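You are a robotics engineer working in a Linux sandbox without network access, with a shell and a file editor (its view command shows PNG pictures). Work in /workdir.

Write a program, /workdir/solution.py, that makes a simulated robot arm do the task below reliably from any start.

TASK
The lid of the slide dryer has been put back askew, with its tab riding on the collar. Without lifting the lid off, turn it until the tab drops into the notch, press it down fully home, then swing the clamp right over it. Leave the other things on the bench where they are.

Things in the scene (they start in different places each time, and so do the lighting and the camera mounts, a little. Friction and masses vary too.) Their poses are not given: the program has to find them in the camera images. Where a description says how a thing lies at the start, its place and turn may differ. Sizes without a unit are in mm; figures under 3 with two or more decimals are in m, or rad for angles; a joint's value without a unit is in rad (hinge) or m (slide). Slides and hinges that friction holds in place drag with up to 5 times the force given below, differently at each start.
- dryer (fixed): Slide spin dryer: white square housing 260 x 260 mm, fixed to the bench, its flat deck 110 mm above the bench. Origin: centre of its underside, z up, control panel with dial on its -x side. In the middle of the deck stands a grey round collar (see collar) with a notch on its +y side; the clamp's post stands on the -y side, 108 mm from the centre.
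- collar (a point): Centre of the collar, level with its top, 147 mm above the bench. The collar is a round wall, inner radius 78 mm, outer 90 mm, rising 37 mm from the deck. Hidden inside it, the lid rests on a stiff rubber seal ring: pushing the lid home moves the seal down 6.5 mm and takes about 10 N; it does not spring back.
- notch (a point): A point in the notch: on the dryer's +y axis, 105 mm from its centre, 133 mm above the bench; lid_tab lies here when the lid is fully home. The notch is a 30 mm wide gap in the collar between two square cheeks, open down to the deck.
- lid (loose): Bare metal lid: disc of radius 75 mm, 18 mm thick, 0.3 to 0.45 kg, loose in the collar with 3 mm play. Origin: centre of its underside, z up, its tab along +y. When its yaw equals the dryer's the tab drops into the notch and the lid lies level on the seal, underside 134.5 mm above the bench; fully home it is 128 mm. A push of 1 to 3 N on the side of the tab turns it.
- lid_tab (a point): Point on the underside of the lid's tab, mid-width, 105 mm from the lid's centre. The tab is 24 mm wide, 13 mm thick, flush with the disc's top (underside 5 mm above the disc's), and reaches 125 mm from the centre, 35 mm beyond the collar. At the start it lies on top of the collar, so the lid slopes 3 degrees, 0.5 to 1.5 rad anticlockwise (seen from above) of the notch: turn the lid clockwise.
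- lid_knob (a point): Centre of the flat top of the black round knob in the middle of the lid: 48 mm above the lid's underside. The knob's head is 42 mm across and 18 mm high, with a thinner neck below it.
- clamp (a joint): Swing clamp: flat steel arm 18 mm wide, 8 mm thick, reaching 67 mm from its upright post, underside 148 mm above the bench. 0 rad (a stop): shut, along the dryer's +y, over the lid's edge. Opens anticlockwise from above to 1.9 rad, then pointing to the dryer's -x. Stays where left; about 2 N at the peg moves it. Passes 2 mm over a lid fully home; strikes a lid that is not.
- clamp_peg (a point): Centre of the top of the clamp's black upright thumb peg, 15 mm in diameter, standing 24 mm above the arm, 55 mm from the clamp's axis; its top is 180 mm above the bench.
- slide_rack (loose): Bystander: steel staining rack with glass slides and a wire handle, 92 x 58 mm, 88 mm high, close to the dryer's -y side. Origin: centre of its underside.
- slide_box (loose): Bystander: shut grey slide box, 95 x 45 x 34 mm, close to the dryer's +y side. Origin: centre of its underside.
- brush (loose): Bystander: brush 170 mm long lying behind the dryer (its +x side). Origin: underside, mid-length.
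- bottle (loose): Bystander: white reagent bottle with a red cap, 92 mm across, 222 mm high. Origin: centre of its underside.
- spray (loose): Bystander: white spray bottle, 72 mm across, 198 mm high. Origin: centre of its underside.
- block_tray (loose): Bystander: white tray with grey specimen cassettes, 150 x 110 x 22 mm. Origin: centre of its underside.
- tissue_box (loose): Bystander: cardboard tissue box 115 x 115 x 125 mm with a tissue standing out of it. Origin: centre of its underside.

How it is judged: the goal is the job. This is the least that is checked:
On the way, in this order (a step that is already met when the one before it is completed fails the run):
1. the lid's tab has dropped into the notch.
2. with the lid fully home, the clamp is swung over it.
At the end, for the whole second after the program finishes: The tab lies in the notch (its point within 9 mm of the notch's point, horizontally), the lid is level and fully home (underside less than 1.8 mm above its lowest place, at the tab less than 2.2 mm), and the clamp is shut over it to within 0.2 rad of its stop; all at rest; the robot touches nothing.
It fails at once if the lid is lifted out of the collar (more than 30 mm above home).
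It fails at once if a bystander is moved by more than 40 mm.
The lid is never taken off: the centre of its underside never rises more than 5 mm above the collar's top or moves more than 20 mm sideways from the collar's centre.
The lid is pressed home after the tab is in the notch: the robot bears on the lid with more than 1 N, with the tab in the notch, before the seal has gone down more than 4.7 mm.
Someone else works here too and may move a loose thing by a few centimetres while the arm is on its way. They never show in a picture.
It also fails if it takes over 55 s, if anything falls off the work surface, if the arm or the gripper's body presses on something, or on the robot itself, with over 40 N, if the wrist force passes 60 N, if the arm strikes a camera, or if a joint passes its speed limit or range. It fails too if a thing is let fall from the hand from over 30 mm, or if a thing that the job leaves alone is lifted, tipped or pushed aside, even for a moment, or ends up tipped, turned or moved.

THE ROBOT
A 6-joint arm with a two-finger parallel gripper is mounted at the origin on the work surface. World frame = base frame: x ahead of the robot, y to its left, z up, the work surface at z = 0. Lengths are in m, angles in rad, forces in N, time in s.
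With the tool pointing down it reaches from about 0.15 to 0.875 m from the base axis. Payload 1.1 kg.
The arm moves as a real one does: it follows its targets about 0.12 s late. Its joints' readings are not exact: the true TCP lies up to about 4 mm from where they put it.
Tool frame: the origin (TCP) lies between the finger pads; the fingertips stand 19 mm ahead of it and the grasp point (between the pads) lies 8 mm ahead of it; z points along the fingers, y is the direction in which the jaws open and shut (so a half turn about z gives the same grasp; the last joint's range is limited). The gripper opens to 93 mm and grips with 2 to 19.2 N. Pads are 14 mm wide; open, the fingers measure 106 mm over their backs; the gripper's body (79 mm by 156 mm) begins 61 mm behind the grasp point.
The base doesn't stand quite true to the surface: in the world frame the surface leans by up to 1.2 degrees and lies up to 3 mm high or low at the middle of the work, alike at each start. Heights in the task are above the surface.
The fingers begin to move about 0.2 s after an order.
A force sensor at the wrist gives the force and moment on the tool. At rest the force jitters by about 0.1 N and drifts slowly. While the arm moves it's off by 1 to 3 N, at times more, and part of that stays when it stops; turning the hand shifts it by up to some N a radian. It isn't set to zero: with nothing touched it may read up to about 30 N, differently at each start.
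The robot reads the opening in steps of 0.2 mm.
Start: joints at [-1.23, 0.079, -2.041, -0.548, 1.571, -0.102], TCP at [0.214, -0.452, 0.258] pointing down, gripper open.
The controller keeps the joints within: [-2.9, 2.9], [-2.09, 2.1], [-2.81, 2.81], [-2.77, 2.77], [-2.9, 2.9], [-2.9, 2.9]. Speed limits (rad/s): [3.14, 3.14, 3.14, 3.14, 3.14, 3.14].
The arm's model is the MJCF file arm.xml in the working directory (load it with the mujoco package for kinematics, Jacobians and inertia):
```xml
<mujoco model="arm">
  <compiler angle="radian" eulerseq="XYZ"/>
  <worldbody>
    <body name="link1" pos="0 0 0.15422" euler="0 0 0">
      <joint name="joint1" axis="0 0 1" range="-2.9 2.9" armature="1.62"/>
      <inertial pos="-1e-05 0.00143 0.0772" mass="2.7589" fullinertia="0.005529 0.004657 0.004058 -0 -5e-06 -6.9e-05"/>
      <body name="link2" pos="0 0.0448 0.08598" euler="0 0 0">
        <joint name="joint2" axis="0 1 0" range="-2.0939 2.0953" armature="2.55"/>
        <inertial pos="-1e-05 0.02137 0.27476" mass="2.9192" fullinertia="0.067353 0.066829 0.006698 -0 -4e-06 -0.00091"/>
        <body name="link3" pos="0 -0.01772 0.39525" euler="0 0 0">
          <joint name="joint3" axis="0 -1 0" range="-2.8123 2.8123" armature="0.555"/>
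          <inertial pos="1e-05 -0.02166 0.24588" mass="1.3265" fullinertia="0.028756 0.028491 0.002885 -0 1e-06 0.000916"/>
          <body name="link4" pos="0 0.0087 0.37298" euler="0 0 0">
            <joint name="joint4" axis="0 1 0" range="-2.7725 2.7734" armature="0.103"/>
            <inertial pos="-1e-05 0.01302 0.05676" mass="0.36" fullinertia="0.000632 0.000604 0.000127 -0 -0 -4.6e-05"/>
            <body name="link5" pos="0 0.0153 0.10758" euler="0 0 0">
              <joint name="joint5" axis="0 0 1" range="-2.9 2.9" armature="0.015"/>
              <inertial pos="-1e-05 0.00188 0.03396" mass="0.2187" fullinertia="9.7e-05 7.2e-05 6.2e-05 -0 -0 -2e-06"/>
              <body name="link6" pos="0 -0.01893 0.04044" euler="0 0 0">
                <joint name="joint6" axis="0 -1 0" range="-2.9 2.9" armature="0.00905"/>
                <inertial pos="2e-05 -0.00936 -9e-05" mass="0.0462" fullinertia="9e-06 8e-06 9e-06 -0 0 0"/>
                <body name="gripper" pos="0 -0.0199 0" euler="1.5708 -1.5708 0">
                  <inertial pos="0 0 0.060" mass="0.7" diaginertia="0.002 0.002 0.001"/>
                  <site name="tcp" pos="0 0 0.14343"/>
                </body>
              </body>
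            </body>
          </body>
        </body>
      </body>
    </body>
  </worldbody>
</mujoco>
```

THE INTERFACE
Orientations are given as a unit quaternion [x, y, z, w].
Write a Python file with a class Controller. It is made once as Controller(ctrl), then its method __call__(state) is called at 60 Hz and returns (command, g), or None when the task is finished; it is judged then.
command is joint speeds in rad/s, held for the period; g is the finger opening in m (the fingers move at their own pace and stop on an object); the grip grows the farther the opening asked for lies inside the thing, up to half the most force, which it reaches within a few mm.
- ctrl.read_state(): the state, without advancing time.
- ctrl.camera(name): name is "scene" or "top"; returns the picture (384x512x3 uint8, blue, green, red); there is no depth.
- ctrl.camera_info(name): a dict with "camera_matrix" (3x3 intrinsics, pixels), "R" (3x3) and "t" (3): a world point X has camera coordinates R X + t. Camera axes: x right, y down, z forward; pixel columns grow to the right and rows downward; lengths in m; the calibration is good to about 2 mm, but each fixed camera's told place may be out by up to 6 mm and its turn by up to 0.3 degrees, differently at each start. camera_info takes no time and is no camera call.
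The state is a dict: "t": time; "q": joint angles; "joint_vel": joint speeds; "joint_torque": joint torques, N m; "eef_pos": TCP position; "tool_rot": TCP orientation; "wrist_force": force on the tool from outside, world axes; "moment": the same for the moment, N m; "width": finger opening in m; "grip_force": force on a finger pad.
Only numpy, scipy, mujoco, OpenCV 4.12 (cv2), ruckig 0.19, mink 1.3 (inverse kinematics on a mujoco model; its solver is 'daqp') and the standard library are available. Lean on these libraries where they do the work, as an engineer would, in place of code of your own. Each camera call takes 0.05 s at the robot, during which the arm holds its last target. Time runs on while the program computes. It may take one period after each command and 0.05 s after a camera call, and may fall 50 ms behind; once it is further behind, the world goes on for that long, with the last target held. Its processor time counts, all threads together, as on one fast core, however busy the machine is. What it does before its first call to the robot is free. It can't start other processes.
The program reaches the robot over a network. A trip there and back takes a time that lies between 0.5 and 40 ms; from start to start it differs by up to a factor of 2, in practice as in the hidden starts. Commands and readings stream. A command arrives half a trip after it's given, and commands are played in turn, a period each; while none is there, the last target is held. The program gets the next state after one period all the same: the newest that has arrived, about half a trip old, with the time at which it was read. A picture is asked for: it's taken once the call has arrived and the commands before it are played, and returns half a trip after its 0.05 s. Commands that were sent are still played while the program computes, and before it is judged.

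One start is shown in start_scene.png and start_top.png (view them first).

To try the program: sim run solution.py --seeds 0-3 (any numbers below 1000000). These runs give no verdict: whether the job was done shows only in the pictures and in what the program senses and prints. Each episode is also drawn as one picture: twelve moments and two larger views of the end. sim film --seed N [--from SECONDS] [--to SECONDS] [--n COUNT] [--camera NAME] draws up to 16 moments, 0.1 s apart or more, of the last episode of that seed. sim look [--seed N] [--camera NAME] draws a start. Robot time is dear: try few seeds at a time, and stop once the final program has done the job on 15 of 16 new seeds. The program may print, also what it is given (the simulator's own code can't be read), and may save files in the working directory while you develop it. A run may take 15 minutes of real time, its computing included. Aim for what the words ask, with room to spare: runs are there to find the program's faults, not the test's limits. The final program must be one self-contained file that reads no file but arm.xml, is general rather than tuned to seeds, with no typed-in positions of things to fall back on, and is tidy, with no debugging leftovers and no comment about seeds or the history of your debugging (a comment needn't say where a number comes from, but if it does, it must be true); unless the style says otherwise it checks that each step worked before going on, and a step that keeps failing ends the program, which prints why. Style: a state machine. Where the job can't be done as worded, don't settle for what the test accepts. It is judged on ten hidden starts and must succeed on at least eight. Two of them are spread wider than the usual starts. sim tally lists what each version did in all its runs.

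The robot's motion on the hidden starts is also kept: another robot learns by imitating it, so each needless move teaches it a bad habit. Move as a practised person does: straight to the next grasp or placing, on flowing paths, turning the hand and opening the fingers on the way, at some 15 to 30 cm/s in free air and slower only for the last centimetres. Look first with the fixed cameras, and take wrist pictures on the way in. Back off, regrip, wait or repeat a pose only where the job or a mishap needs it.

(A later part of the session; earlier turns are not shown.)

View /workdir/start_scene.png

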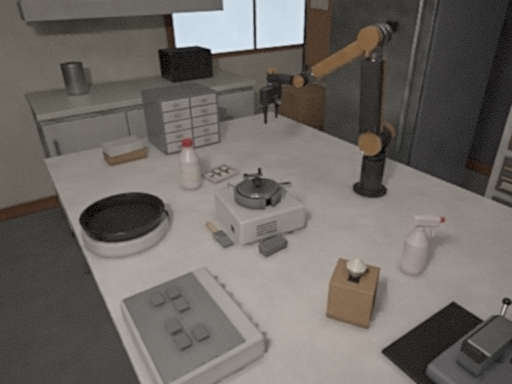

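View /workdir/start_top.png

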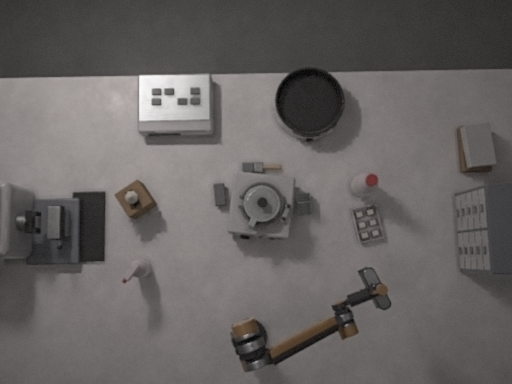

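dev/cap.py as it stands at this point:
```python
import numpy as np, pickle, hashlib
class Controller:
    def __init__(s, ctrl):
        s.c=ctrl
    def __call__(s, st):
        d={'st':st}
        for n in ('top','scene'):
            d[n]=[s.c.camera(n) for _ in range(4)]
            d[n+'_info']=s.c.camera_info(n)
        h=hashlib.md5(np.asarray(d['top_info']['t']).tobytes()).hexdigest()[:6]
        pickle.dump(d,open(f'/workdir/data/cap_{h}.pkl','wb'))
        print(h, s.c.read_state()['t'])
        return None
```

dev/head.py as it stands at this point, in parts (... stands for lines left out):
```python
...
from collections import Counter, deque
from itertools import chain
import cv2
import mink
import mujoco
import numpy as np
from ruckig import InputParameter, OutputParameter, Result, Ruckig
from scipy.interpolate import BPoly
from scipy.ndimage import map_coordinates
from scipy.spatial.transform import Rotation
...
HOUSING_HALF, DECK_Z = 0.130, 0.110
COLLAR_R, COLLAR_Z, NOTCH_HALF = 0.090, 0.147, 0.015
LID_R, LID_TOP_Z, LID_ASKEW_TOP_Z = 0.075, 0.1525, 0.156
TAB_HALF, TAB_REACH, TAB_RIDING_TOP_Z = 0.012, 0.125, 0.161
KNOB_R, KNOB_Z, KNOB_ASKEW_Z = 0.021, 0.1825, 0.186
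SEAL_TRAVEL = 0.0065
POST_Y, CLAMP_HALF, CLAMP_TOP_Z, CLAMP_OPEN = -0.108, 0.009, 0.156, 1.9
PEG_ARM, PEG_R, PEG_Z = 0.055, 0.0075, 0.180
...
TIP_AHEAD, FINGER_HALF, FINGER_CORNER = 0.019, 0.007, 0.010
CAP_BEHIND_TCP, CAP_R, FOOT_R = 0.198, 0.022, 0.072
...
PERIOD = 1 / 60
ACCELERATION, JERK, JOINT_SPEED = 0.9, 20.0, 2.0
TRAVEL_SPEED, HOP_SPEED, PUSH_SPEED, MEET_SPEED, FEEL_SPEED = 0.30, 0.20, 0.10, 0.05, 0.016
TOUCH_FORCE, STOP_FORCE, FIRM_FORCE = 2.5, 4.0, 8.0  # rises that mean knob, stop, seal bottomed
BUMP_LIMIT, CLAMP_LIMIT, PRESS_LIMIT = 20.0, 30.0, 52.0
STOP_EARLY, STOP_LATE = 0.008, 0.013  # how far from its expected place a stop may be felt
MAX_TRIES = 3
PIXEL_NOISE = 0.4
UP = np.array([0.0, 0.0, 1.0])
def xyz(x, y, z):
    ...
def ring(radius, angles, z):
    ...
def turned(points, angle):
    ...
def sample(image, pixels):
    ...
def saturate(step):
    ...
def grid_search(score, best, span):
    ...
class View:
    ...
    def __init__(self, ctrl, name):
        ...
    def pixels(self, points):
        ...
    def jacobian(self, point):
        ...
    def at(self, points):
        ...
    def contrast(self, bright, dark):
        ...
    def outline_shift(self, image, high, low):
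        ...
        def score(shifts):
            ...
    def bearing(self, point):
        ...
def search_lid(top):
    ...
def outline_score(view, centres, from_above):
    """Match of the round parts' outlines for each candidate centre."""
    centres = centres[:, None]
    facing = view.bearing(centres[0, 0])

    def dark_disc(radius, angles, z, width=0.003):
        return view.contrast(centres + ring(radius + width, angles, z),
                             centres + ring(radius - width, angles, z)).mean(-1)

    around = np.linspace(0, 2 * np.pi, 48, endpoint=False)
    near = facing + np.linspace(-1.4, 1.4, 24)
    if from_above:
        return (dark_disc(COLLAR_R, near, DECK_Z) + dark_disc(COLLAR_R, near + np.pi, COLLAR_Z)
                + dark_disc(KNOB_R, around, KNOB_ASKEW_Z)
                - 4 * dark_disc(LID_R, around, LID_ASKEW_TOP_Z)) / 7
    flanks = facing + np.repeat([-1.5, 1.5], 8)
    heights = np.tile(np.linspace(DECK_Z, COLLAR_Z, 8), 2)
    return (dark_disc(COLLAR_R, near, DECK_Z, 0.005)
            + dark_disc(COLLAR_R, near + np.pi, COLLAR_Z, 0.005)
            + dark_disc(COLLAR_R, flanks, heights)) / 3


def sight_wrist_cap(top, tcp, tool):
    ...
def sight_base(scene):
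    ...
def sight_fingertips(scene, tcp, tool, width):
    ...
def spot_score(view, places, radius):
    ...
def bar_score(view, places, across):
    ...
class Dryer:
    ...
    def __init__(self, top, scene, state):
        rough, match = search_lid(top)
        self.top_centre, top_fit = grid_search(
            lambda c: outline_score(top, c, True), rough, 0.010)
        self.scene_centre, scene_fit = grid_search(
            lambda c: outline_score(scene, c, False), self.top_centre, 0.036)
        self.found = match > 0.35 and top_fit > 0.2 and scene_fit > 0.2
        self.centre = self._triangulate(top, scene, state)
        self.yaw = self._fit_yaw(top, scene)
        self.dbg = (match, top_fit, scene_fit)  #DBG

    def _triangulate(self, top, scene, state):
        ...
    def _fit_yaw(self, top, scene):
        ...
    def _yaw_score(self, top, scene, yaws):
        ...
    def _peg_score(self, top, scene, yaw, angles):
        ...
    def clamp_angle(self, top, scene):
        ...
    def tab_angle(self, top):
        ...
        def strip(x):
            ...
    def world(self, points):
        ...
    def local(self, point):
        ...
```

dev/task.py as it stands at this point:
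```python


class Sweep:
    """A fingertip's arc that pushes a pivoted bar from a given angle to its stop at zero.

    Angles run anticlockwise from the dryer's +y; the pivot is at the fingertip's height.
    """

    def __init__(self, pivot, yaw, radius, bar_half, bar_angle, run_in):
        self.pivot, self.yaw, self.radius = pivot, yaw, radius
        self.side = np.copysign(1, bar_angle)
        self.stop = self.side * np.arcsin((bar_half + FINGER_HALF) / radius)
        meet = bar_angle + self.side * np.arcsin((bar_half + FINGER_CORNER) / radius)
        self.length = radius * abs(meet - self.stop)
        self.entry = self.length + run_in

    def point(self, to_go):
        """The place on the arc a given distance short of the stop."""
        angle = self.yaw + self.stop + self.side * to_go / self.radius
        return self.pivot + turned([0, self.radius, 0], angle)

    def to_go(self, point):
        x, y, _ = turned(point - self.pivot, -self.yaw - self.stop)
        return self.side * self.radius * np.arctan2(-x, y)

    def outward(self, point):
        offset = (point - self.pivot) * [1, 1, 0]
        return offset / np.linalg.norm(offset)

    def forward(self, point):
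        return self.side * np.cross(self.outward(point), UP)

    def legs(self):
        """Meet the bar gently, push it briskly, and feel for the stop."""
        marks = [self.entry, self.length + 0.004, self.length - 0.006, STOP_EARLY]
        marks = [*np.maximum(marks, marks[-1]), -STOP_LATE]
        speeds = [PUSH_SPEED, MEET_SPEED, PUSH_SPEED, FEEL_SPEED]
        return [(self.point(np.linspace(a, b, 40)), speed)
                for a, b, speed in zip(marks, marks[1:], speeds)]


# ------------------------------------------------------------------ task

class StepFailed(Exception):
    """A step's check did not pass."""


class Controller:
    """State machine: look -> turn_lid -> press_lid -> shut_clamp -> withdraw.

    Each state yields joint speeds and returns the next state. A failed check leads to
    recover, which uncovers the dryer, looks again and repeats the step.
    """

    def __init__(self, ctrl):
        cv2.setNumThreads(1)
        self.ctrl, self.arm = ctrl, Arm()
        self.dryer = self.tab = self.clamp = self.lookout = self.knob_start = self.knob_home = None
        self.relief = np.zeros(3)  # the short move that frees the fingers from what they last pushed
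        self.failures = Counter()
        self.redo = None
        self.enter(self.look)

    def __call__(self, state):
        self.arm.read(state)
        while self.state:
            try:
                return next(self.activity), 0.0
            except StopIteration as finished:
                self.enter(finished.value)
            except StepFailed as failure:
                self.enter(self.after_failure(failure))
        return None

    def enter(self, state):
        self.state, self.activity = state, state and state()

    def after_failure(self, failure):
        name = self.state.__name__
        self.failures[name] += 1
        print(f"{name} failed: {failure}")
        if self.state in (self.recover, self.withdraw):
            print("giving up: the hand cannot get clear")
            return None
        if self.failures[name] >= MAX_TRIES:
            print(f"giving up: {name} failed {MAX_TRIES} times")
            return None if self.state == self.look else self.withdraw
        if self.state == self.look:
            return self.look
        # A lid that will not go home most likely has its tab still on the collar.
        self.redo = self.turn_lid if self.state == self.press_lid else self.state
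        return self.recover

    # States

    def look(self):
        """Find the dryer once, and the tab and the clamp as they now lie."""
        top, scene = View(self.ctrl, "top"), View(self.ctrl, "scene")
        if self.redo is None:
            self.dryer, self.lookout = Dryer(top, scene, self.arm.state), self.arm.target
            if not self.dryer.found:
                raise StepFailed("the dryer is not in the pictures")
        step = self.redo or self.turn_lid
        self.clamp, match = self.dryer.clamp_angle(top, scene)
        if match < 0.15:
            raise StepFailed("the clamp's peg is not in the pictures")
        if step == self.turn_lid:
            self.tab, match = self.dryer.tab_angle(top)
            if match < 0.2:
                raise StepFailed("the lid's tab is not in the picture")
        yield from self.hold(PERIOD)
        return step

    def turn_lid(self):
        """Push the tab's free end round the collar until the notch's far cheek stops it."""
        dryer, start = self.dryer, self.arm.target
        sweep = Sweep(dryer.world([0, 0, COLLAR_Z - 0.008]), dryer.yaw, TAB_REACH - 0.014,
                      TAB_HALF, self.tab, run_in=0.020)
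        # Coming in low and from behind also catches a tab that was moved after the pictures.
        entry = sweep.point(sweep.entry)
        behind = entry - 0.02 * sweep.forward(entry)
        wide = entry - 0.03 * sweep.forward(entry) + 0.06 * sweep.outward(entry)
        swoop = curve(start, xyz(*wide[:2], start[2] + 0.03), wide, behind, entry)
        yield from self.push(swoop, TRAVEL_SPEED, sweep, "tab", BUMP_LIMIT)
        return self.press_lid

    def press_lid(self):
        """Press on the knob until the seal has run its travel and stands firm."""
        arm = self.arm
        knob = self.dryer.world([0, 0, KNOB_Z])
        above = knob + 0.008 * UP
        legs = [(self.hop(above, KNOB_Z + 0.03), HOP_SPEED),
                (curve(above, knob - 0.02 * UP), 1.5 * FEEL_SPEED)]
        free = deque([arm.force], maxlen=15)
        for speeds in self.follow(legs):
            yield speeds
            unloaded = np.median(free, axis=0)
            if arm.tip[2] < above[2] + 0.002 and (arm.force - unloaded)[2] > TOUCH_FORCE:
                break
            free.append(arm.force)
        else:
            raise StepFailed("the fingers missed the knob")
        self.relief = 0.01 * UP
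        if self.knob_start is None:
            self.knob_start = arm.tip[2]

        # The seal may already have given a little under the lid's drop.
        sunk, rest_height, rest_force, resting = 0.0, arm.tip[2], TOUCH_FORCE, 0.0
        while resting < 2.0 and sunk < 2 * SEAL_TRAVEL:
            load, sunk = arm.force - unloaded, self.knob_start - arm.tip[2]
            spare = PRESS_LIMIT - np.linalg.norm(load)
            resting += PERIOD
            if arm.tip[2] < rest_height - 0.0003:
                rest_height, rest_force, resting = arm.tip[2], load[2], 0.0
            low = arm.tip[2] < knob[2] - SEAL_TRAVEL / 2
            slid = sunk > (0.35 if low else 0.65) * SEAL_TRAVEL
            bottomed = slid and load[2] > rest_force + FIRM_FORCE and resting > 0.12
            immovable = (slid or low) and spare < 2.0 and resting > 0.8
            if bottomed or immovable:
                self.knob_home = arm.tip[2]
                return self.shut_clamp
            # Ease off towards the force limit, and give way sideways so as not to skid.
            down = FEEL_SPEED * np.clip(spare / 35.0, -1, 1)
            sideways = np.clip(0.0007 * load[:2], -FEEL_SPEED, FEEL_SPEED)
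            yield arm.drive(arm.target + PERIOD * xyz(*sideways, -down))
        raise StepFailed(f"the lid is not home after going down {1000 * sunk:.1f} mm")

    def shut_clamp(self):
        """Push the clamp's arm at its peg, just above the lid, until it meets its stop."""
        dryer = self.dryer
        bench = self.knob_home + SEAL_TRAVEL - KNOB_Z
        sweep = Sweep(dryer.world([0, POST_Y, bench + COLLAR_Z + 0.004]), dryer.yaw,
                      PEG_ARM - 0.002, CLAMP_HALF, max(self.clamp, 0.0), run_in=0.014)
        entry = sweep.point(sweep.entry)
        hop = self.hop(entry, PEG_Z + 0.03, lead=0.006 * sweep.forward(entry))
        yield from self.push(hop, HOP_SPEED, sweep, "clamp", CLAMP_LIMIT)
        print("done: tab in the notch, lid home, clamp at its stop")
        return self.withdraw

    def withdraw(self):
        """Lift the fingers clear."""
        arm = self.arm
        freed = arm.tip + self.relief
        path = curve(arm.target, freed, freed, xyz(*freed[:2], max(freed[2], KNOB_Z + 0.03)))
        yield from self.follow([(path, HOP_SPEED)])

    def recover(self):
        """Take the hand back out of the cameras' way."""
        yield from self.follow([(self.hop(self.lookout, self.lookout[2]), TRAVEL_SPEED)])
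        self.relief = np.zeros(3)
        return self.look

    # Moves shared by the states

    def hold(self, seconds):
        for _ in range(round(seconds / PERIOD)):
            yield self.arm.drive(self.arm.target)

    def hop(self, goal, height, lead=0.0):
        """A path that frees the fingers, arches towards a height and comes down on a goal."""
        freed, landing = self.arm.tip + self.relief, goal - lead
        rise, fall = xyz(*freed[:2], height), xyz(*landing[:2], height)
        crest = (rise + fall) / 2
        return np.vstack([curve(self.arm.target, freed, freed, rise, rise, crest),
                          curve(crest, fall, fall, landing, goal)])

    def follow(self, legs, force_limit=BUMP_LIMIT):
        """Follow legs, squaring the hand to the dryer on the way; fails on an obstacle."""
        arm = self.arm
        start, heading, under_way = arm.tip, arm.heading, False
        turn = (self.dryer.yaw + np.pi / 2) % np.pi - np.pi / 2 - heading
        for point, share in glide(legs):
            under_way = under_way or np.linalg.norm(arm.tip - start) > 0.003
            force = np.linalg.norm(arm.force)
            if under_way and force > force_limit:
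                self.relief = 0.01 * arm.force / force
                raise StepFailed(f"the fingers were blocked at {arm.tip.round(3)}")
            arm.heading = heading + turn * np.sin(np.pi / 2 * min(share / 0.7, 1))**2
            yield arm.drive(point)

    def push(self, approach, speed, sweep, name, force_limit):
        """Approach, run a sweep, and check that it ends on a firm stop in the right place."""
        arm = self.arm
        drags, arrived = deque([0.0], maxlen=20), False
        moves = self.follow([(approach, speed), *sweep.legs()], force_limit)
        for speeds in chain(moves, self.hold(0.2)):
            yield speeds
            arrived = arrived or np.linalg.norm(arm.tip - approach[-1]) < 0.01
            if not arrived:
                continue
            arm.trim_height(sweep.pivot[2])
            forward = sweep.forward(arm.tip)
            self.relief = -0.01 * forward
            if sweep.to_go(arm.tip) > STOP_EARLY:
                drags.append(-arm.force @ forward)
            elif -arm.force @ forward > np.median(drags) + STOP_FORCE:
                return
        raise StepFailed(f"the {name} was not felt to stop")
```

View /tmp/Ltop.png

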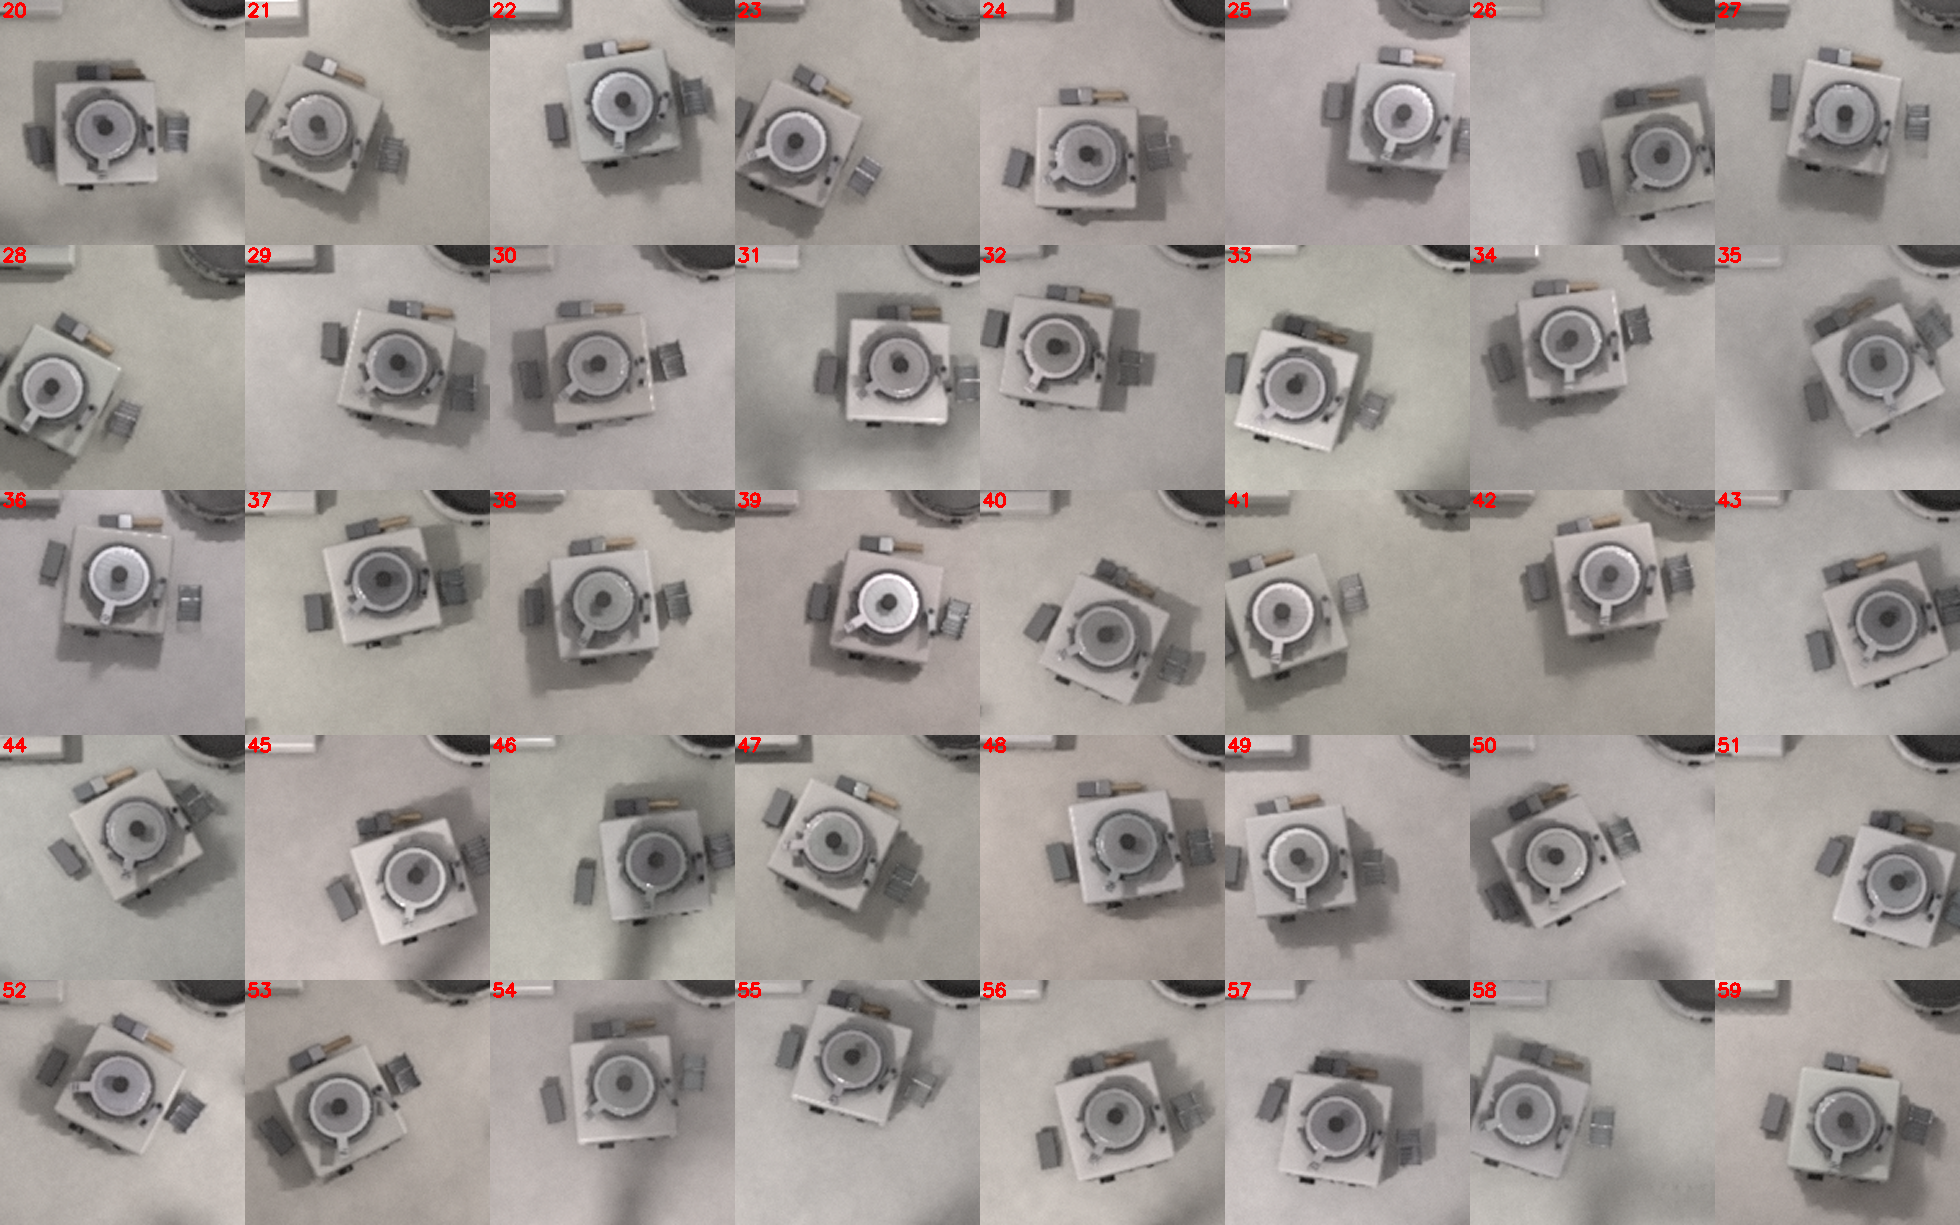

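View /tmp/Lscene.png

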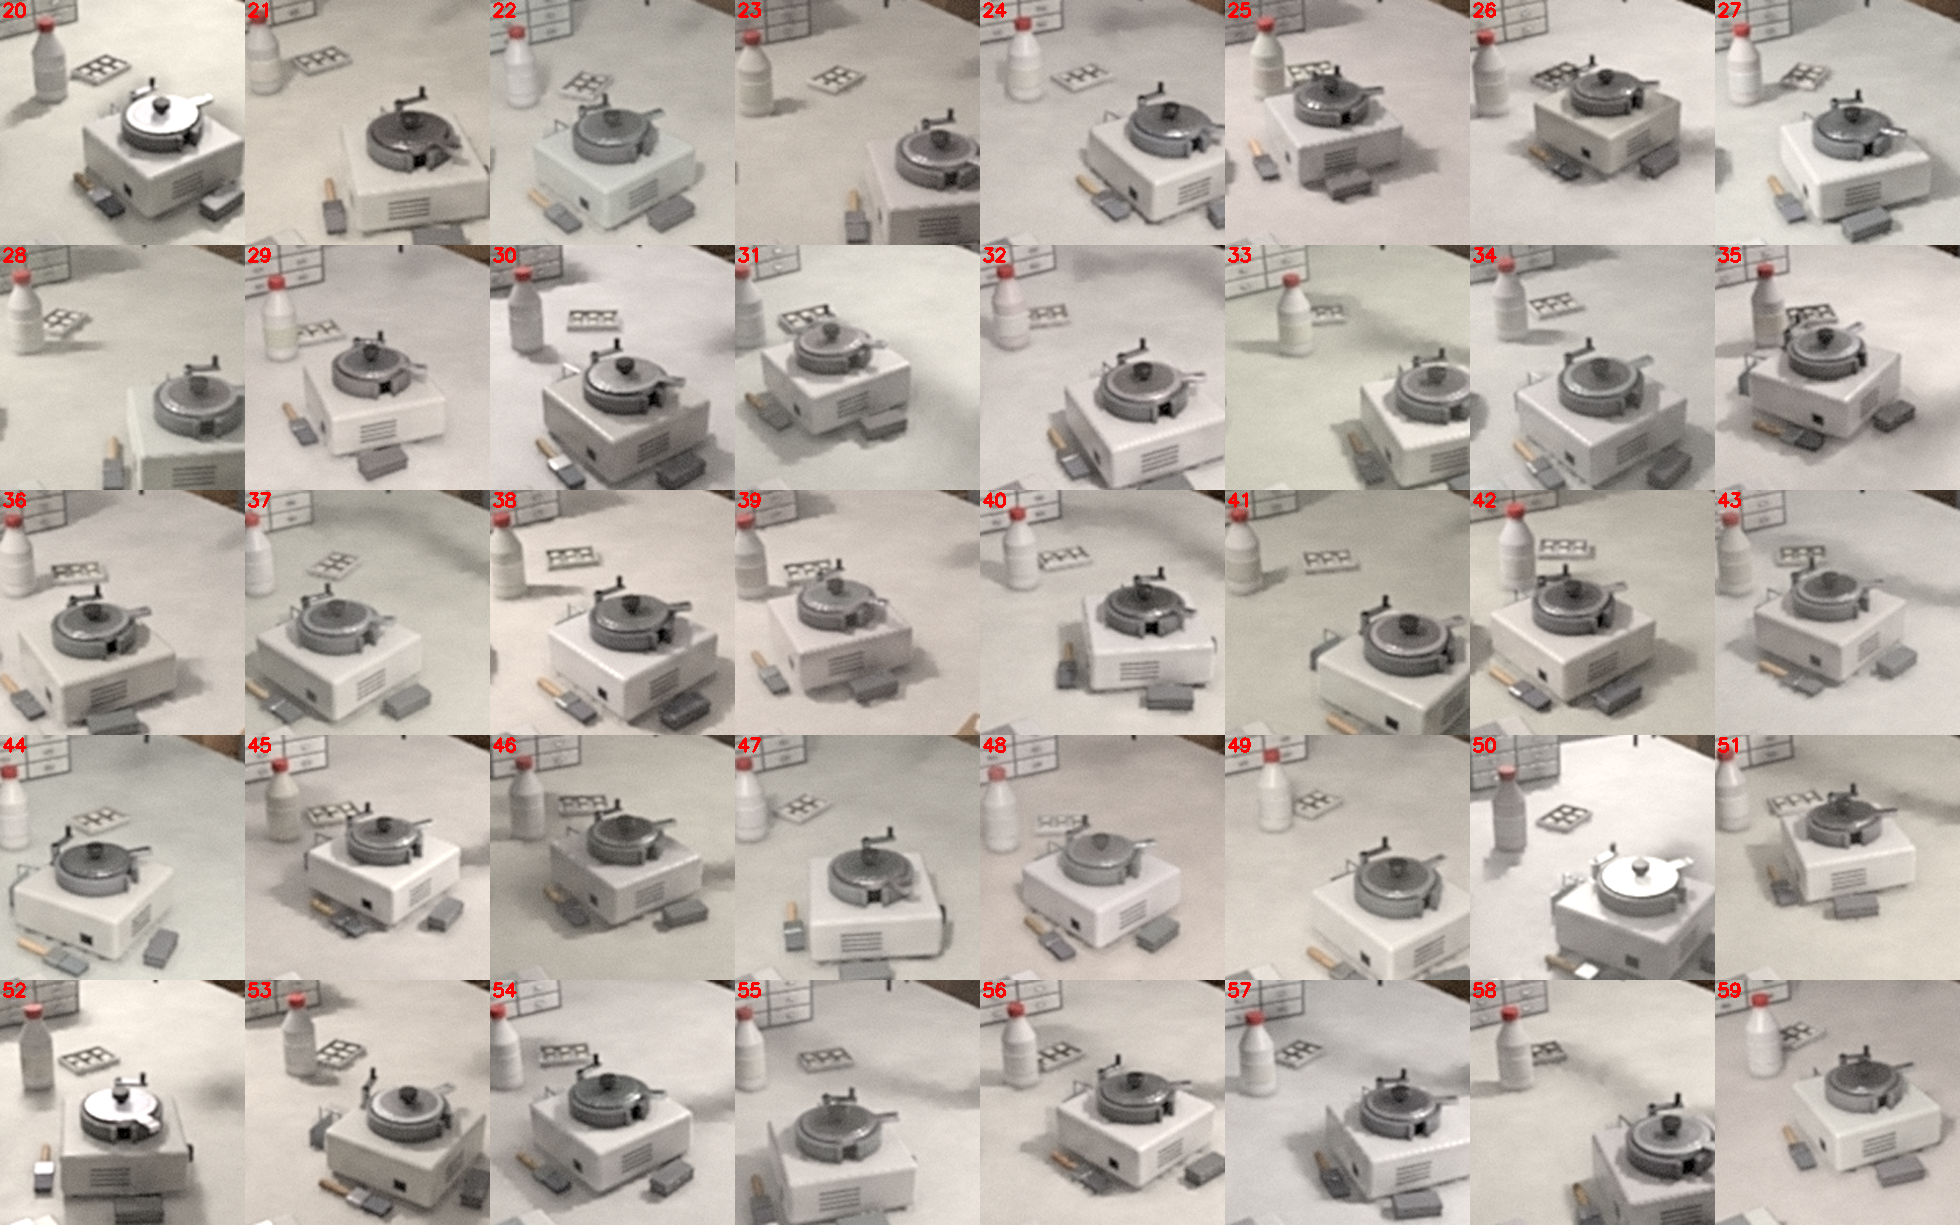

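```bash
cd /workdir; sed -i 's/range(4)/range(1)/' dev/cap.py; for s in 20 50 52 30 39 26 35 53; do sim run dev/cap.py --seeds $s >/dev/null; mv data/cap_*.pkl data/h$s.pkl; done
echo before; python dev/pt.py data/h*.pkl
python - <<'E'
def sub(s,a,b):
    assert a in s,a
    return s.replace(a,b)
s=open('dev/head.py').read()
s=sub(s,'''    return (dark_disc(COLLAR_R, near, DECK_Z, 0.005)
            + dark_disc(COLLAR_R, near + np.pi, COLLAR_Z, 0.005)
            + dark_disc(COLLAR_R, flanks, heights)) / 3
''','''    gap = view.contrast(centres + ring(LID_R - 0.004, near, LID_ASKEW_TOP_Z),
                        centres + ring(LID_R + 0.001, near, COLLAR_Z + 0.002)).mean(-1)
    # The lid is darker than what lies behind it, or brighter when it glares.
    far_rim = np.abs(dark_disc(LID_R, near + np.pi, LID_ASKEW_TOP_Z, 0.005))
    return (dark_disc(COLLAR_R, near, DECK_Z, 0.005) + dark_disc(COLLAR_R, flanks, heights)
            + gap + far_rim) / 4
''')
s=sub(s,'top_fit > 0.2 and scene_fit > 0.2','top_fit > 0.2 and scene_fit > 0.1')
open('dev/head.py','w').write(s)
s=open('dev/task.py').read()
s=sub(s,'resting < 2.0','resting < 3.0'); s=sub(s,'spare < 2.0','spare < 4.0'); s=sub(s,'spare / 35.0','spare / 22.0')
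open('dev/task.py','w').write(s)
E
echo after; python dev/pt.py data/r39802.pkl data/h*.pkl data/s?.pkl data/r{67860,23141}.pkl
```

View /tmp/O.png

```text
before
h20.pkl 0.09s [0.761 0.483 0.35 ] [0.55  0.022 0.   ] d [-3.  2.] yaw 0.043 (2.51/1.06) clamp 1.57 (0.61) tab 1.46 (0.68/0.27)
     chi 5.3 [(array([3. , 0.5]), 0.34), (array([-0.2, -0.5]), 0.76), (array([ 0.5, -0.8]), 0.73)]
h26.pkl 0.08s [0.736 0.436 0.422] [ 0.492 -0.169  0.   ] d [22. 14.] yaw 0.223 (1.60/0.77) clamp 1.44 (0.63) tab 0.66 (0.65/0.18)
     chi 9.2 [(array([-1.3,  3. ]), 0.33), (array([0.3, 1.2]), 0.73), (array([-0.3,  0.7]), 0.71)]
h30.pkl 0.08s [0.749 0.467 0.439] [0.595 0.024 0.   ] d [6. 6.] yaw 0.108 (2.23/0.89) clamp 1.37 (0.67) tab 0.59 (0.68/0.14)
     chi 6.1 [(array([0.2, 0.8]), 0.35), (array([ 1.2, -0.5]), 0.74), (array([ 0.7, -1.2]), 0.73)]
h35.pkl 0.08s [0.661 0.438 0.414] [ 0.591 -0.101  0.   ] d [  2. -11.] yaw 0.453 (1.43/0.99) clamp 1.63 (0.50) tab 1.41 (0.62/0.20)
     chi 4.6 [(array([0.2, 0.2]), 0.32), (array([-0.5, -1.2]), 0.72), (array([-0.7, -1.7]), 0.69)]
h39.pkl 0.08s [0.567 0.576 0.37 ] [ 0.599 -0.09   0.   ] d [ 3. 14.] yaw -0.187 (2.37/1.04) clamp 1.78 (0.54) tab 0.72 (0.75/0.16)
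     chi 3.7 [(array([1.5, 0. ]), 0.35), (array([0.2, 0.8]), 0.65), (array([0.2, 0. ]), 0.67)]
h50.pkl 0.07s [0.661 0.534 0.235] [0.57  0.078 0.   ] d [22. 42.] yaw 0.473 (2.00/1.10) clamp 1.43 (0.56) tab 1.07 (0.75/0.23)
     chi 48.0 [(array([1.8, 1.8]), 0.33), (array([ 0.7, -0.3]), 0.64), (array([ 0.5, -1.2]), 0.67)]
h52.pkl 0.07s [0.688 0.522 0.366] [ 0.627 -0.014  0.   ] d [-1. 18.] yaw -0.487 (2.55/1.25) clamp 1.29 (0.66) tab 0.52 (0.73/0.18)
     chi 7.2 [(array([ 1.2, -0.2]), 0.31), (array([1.5, 0.8]), 0.76), (array([ 1.7, -0.2]), 0.74)]
h53.pkl 0.07s [0.63  0.501 0.378] [0.547 0.045 0.   ] d [ 9. 17.] yaw 0.443 (1.89/1.00) clamp 1.86 (0.63) tab 1.20 (0.70/0.17)
     chi 5.3 [(array([ 1.3, -0.2]), 0.34), (array([0.2, 1. ]), 0.74), (array([-0.7,  0.7]), 0.73)]
after
r39802.pkl 0.11s [0.646 0.497 0.491] [0.625 0.232 0.   ] d [2. 2.] yaw 0.278 (1.78/0.83) clamp 1.23 (0.56) tab 0.90 (0.73/0.33)
     chi 4.9 [(array([ 0.5, -0.2]), 0.35), (array([-0.7,  0.7]), 0.62), (array([-0.3, -0.7]), 0.65)]
h20.pkl 0.10s [0.761 0.483 0.554] [0.551 0.023 0.   ] d [0. 6.] yaw 0.043 (2.50/1.08) clamp 1.57 (0.65) tab 1.46 (0.68/0.27)
     chi 5.0 [(array([3. , 0.5]), 0.34), (array([-0.2, -0.5]), 0.76), (array([ 0.5, -0.8]), 0.73)]
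h26.pkl 0.09s [0.736 0.436 0.438] [ 0.491 -0.168  0.   ] d [20. 16.] yaw 0.243 (1.90/0.86) clamp 1.46 (0.61) tab 0.64 (0.65/0.18)
     chi 10.8 [(array([-1.3,  3. ]), 0.33), (array([0.3, 1.2]), 0.73), (array([-0.3,  0.7]), 0.71)]
h30.pkl 0.09s [0.749 0.467 0.455] [0.595 0.023 0.   ] d [6. 3.] yaw 0.113 (2.16/0.85) clamp 1.35 (0.60) tab 0.59 (0.68/0.14)
     chi 6.0 [(array([0.2, 0.8]), 0.35), (array([ 1.2, -0.5]), 0.74), (array([ 0.7, -1.2]), 0.73)]
h35.pkl 0.09s [0.661 0.438 0.458] [ 0.588 -0.098  0.   ] d [-2. -7.] yaw 0.448 (1.52/0.92) clamp 1.74 (0.53) tab 1.41 (0.62/0.20)
     chi 2.5 [(array([0.2, 0.2]), 0.32), (array([-0.5, -1.2]), 0.72), (array([-0.7, -1.7]), 0.69)]
h39.pkl 0.10s [0.567 0.576 0.373] [ 0.6   -0.091  0.   ] d [ 4. 11.] yaw -0.187 (2.40/0.98) clamp 1.75 (0.58) tab 0.72 (0.75/0.16)
     chi 3.0 [(array([1.5, 0. ]), 0.35), (array([0.2, 0.8]), 0.65), (array([0.2, 0. ]), 0.67)]
h50.pkl 0.09s [0.661 0.534 0.469] [0.571 0.071 0.   ] d [ 7. 10.] yaw 0.478 (2.02/0.95) clamp 1.40 (0.63) tab 1.06 (0.75/0.23)
     chi 6.1 [(array([1.8, 1.8]), 0.33), (array([ 0.7, -0.3]), 0.64), (array([ 0.5, -1.2]), 0.67)]
h52.pkl 0.09s [0.688 0.522 0.502] [ 0.627 -0.014  0.   ] d [-1. 18.] yaw -0.487 (2.55/1.25) clamp 1.29 (0.66) tab 0.52 (0.73/0.18)
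     chi 7.2 [(array([ 1.2, -0.2]), 0.31), (array([1.5, 0.8]), 0.76), (array([ 1.7, -0.2]), 0.74)]
h53.pkl 0.09s [0.63  0.501 0.417] [0.549 0.043 0.   ] d [13. 14.] yaw 0.433 (1.88/0.95) clamp 1.79 (0.68) tab 1.21 (0.70/0.17)
     chi 7.0 [(array([ 1.3, -0.2]), 0.34), (array([0.2, 1. ]), 0.74), (array([-0.7,  0.7]), 0.73)]
s0.pkl 0.09s [0.609 0.482 0.44 ] [ 0.554 -0.034  0.   ] d [-11.  -2.] yaw -0.487 (2.64/1.23) clamp 1.54 (0.67) tab 1.23 (0.64/0.17)
     chi 5.2 [(array([-1.2, -0.8]), 0.34), (array([ 1.7, -1.5]), 0.68), (array([ 1.2, -1. ]), 0.7)]
s1.pkl 0.09s [0.667 0.456 0.491] [0.646 0.023 0.   ] d [14. -1.] yaw 0.463 (1.71/1.17) clamp 1.50 (0.66) tab 0.89 (0.64/0.28)
     chi 8.5 [(array([-4. ,  1.3]), 0.35), (array([-0.3,  1.3]), 0.76), (array([-0.7,  1.5]), 0.72)]
s2.pkl 0.09s [0.641 0.403 0.438] [0.594 0.031 0.   ] d [-2. 16.] yaw -0.407 (2.52/1.22) clamp 1.37 (0.61) tab 0.55 (0.55/0.25)
     chi 6.0 [(array([-0.5, -2.2]), 0.33), (array([0.8, 1.7]), 0.73), (array([0.8, 2.2]), 0.69)]
s3.pkl 0.09s [0.644 0.438 0.424] [ 0.589 -0.017  0.   ] d [ 3. 13.] yaw 0.093 (2.30/1.18) clamp 1.68 (0.59) tab 0.65 (0.67/0.34)
     chi 4.1 [(array([2.2, 0.3]), 0.35), (array([-0.8,  0.2]), 0.72), (array([-0.7,  0. ]), 0.65)]
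s4.pkl 0.09s [0.573 0.514 0.43 ] [ 0.586 -0.078  0.   ] d [5. 0.] yaw -0.407 (2.32/0.89) clamp 1.70 (0.63) tab 0.66 (0.75/0.23)
     chi 6.0 [(array([-0.7,  2. ]), 0.37), (array([ 0.2, -1. ]), 0.66), (array([-0.3, -1.3]), 0.63)]
s5.pkl 0.10s [0.679 0.443 0.444] [0.682 0.008 0.   ] d [ 4. -3.] yaw -0.212 (2.48/1.02) clamp 1.21 (0.64) tab 0.53 (0.59/0.40)
     chi 8.0 [(array([-1.,  1.]), 0.33), (array([-1.2, -1.5]), 0.74), (array([-1.5, -1.7]), 0.71)]
s6.pkl 0.10s [0.757 0.425 0.455] [ 0.654 -0.052  0.   ] d [8. 6.] yaw -0.117 (2.02/0.78) clamp 1.61 (0.61) tab 0.82 (0.61/0.27)
     chi 5.1 [(array([2.2, 0.5]), 0.31), (array([-1.7,  0.3]), 0.66), (array([-1.8, -0.3]), 0.67)]
s7.pkl 0.10s [0.592 0.548 0.454] [0.597 0.179 0.   ] d [-6.  5.] yaw -0.282 (2.40/0.98) clamp 1.73 (0.61) tab 1.32 (0.75/0.38)
     chi 2.8 [(array([ 1.2, -0.3]), 0.33), (array([ 1.8, -0.3]), 0.62), (array([ 1.2, -0.5]), 0.57)]
r67860.pkl 0.09s [0.703 0.402 0.398] [ 0.637 -0.03   0.   ] d [-5. 12.] yaw 0.298 (2.02/0.89) clamp 1.14 (0.57) tab 1.39 (0.64/0.20)
     chi 6.1 [(array([-1.3, -1.7]), 0.35), (array([0.7, 1. ]), 0.71), (array([0.5, 1.2]), 0.69)]
r23141.pkl 0.09s [0.657 0.432 0.42 ] [ 0.611 -0.086  0.   ] d [4. 8.] yaw -0.347 (2.24/1.06) clamp 1.43 (0.58) tab 1.33 (0.60/0.13)
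     chi 3.1 [(array([-1.2,  0.3]), 0.32), (array([0.8, 1.2]), 0.68), (array([0.7, 0.5]), 0.68)]
```

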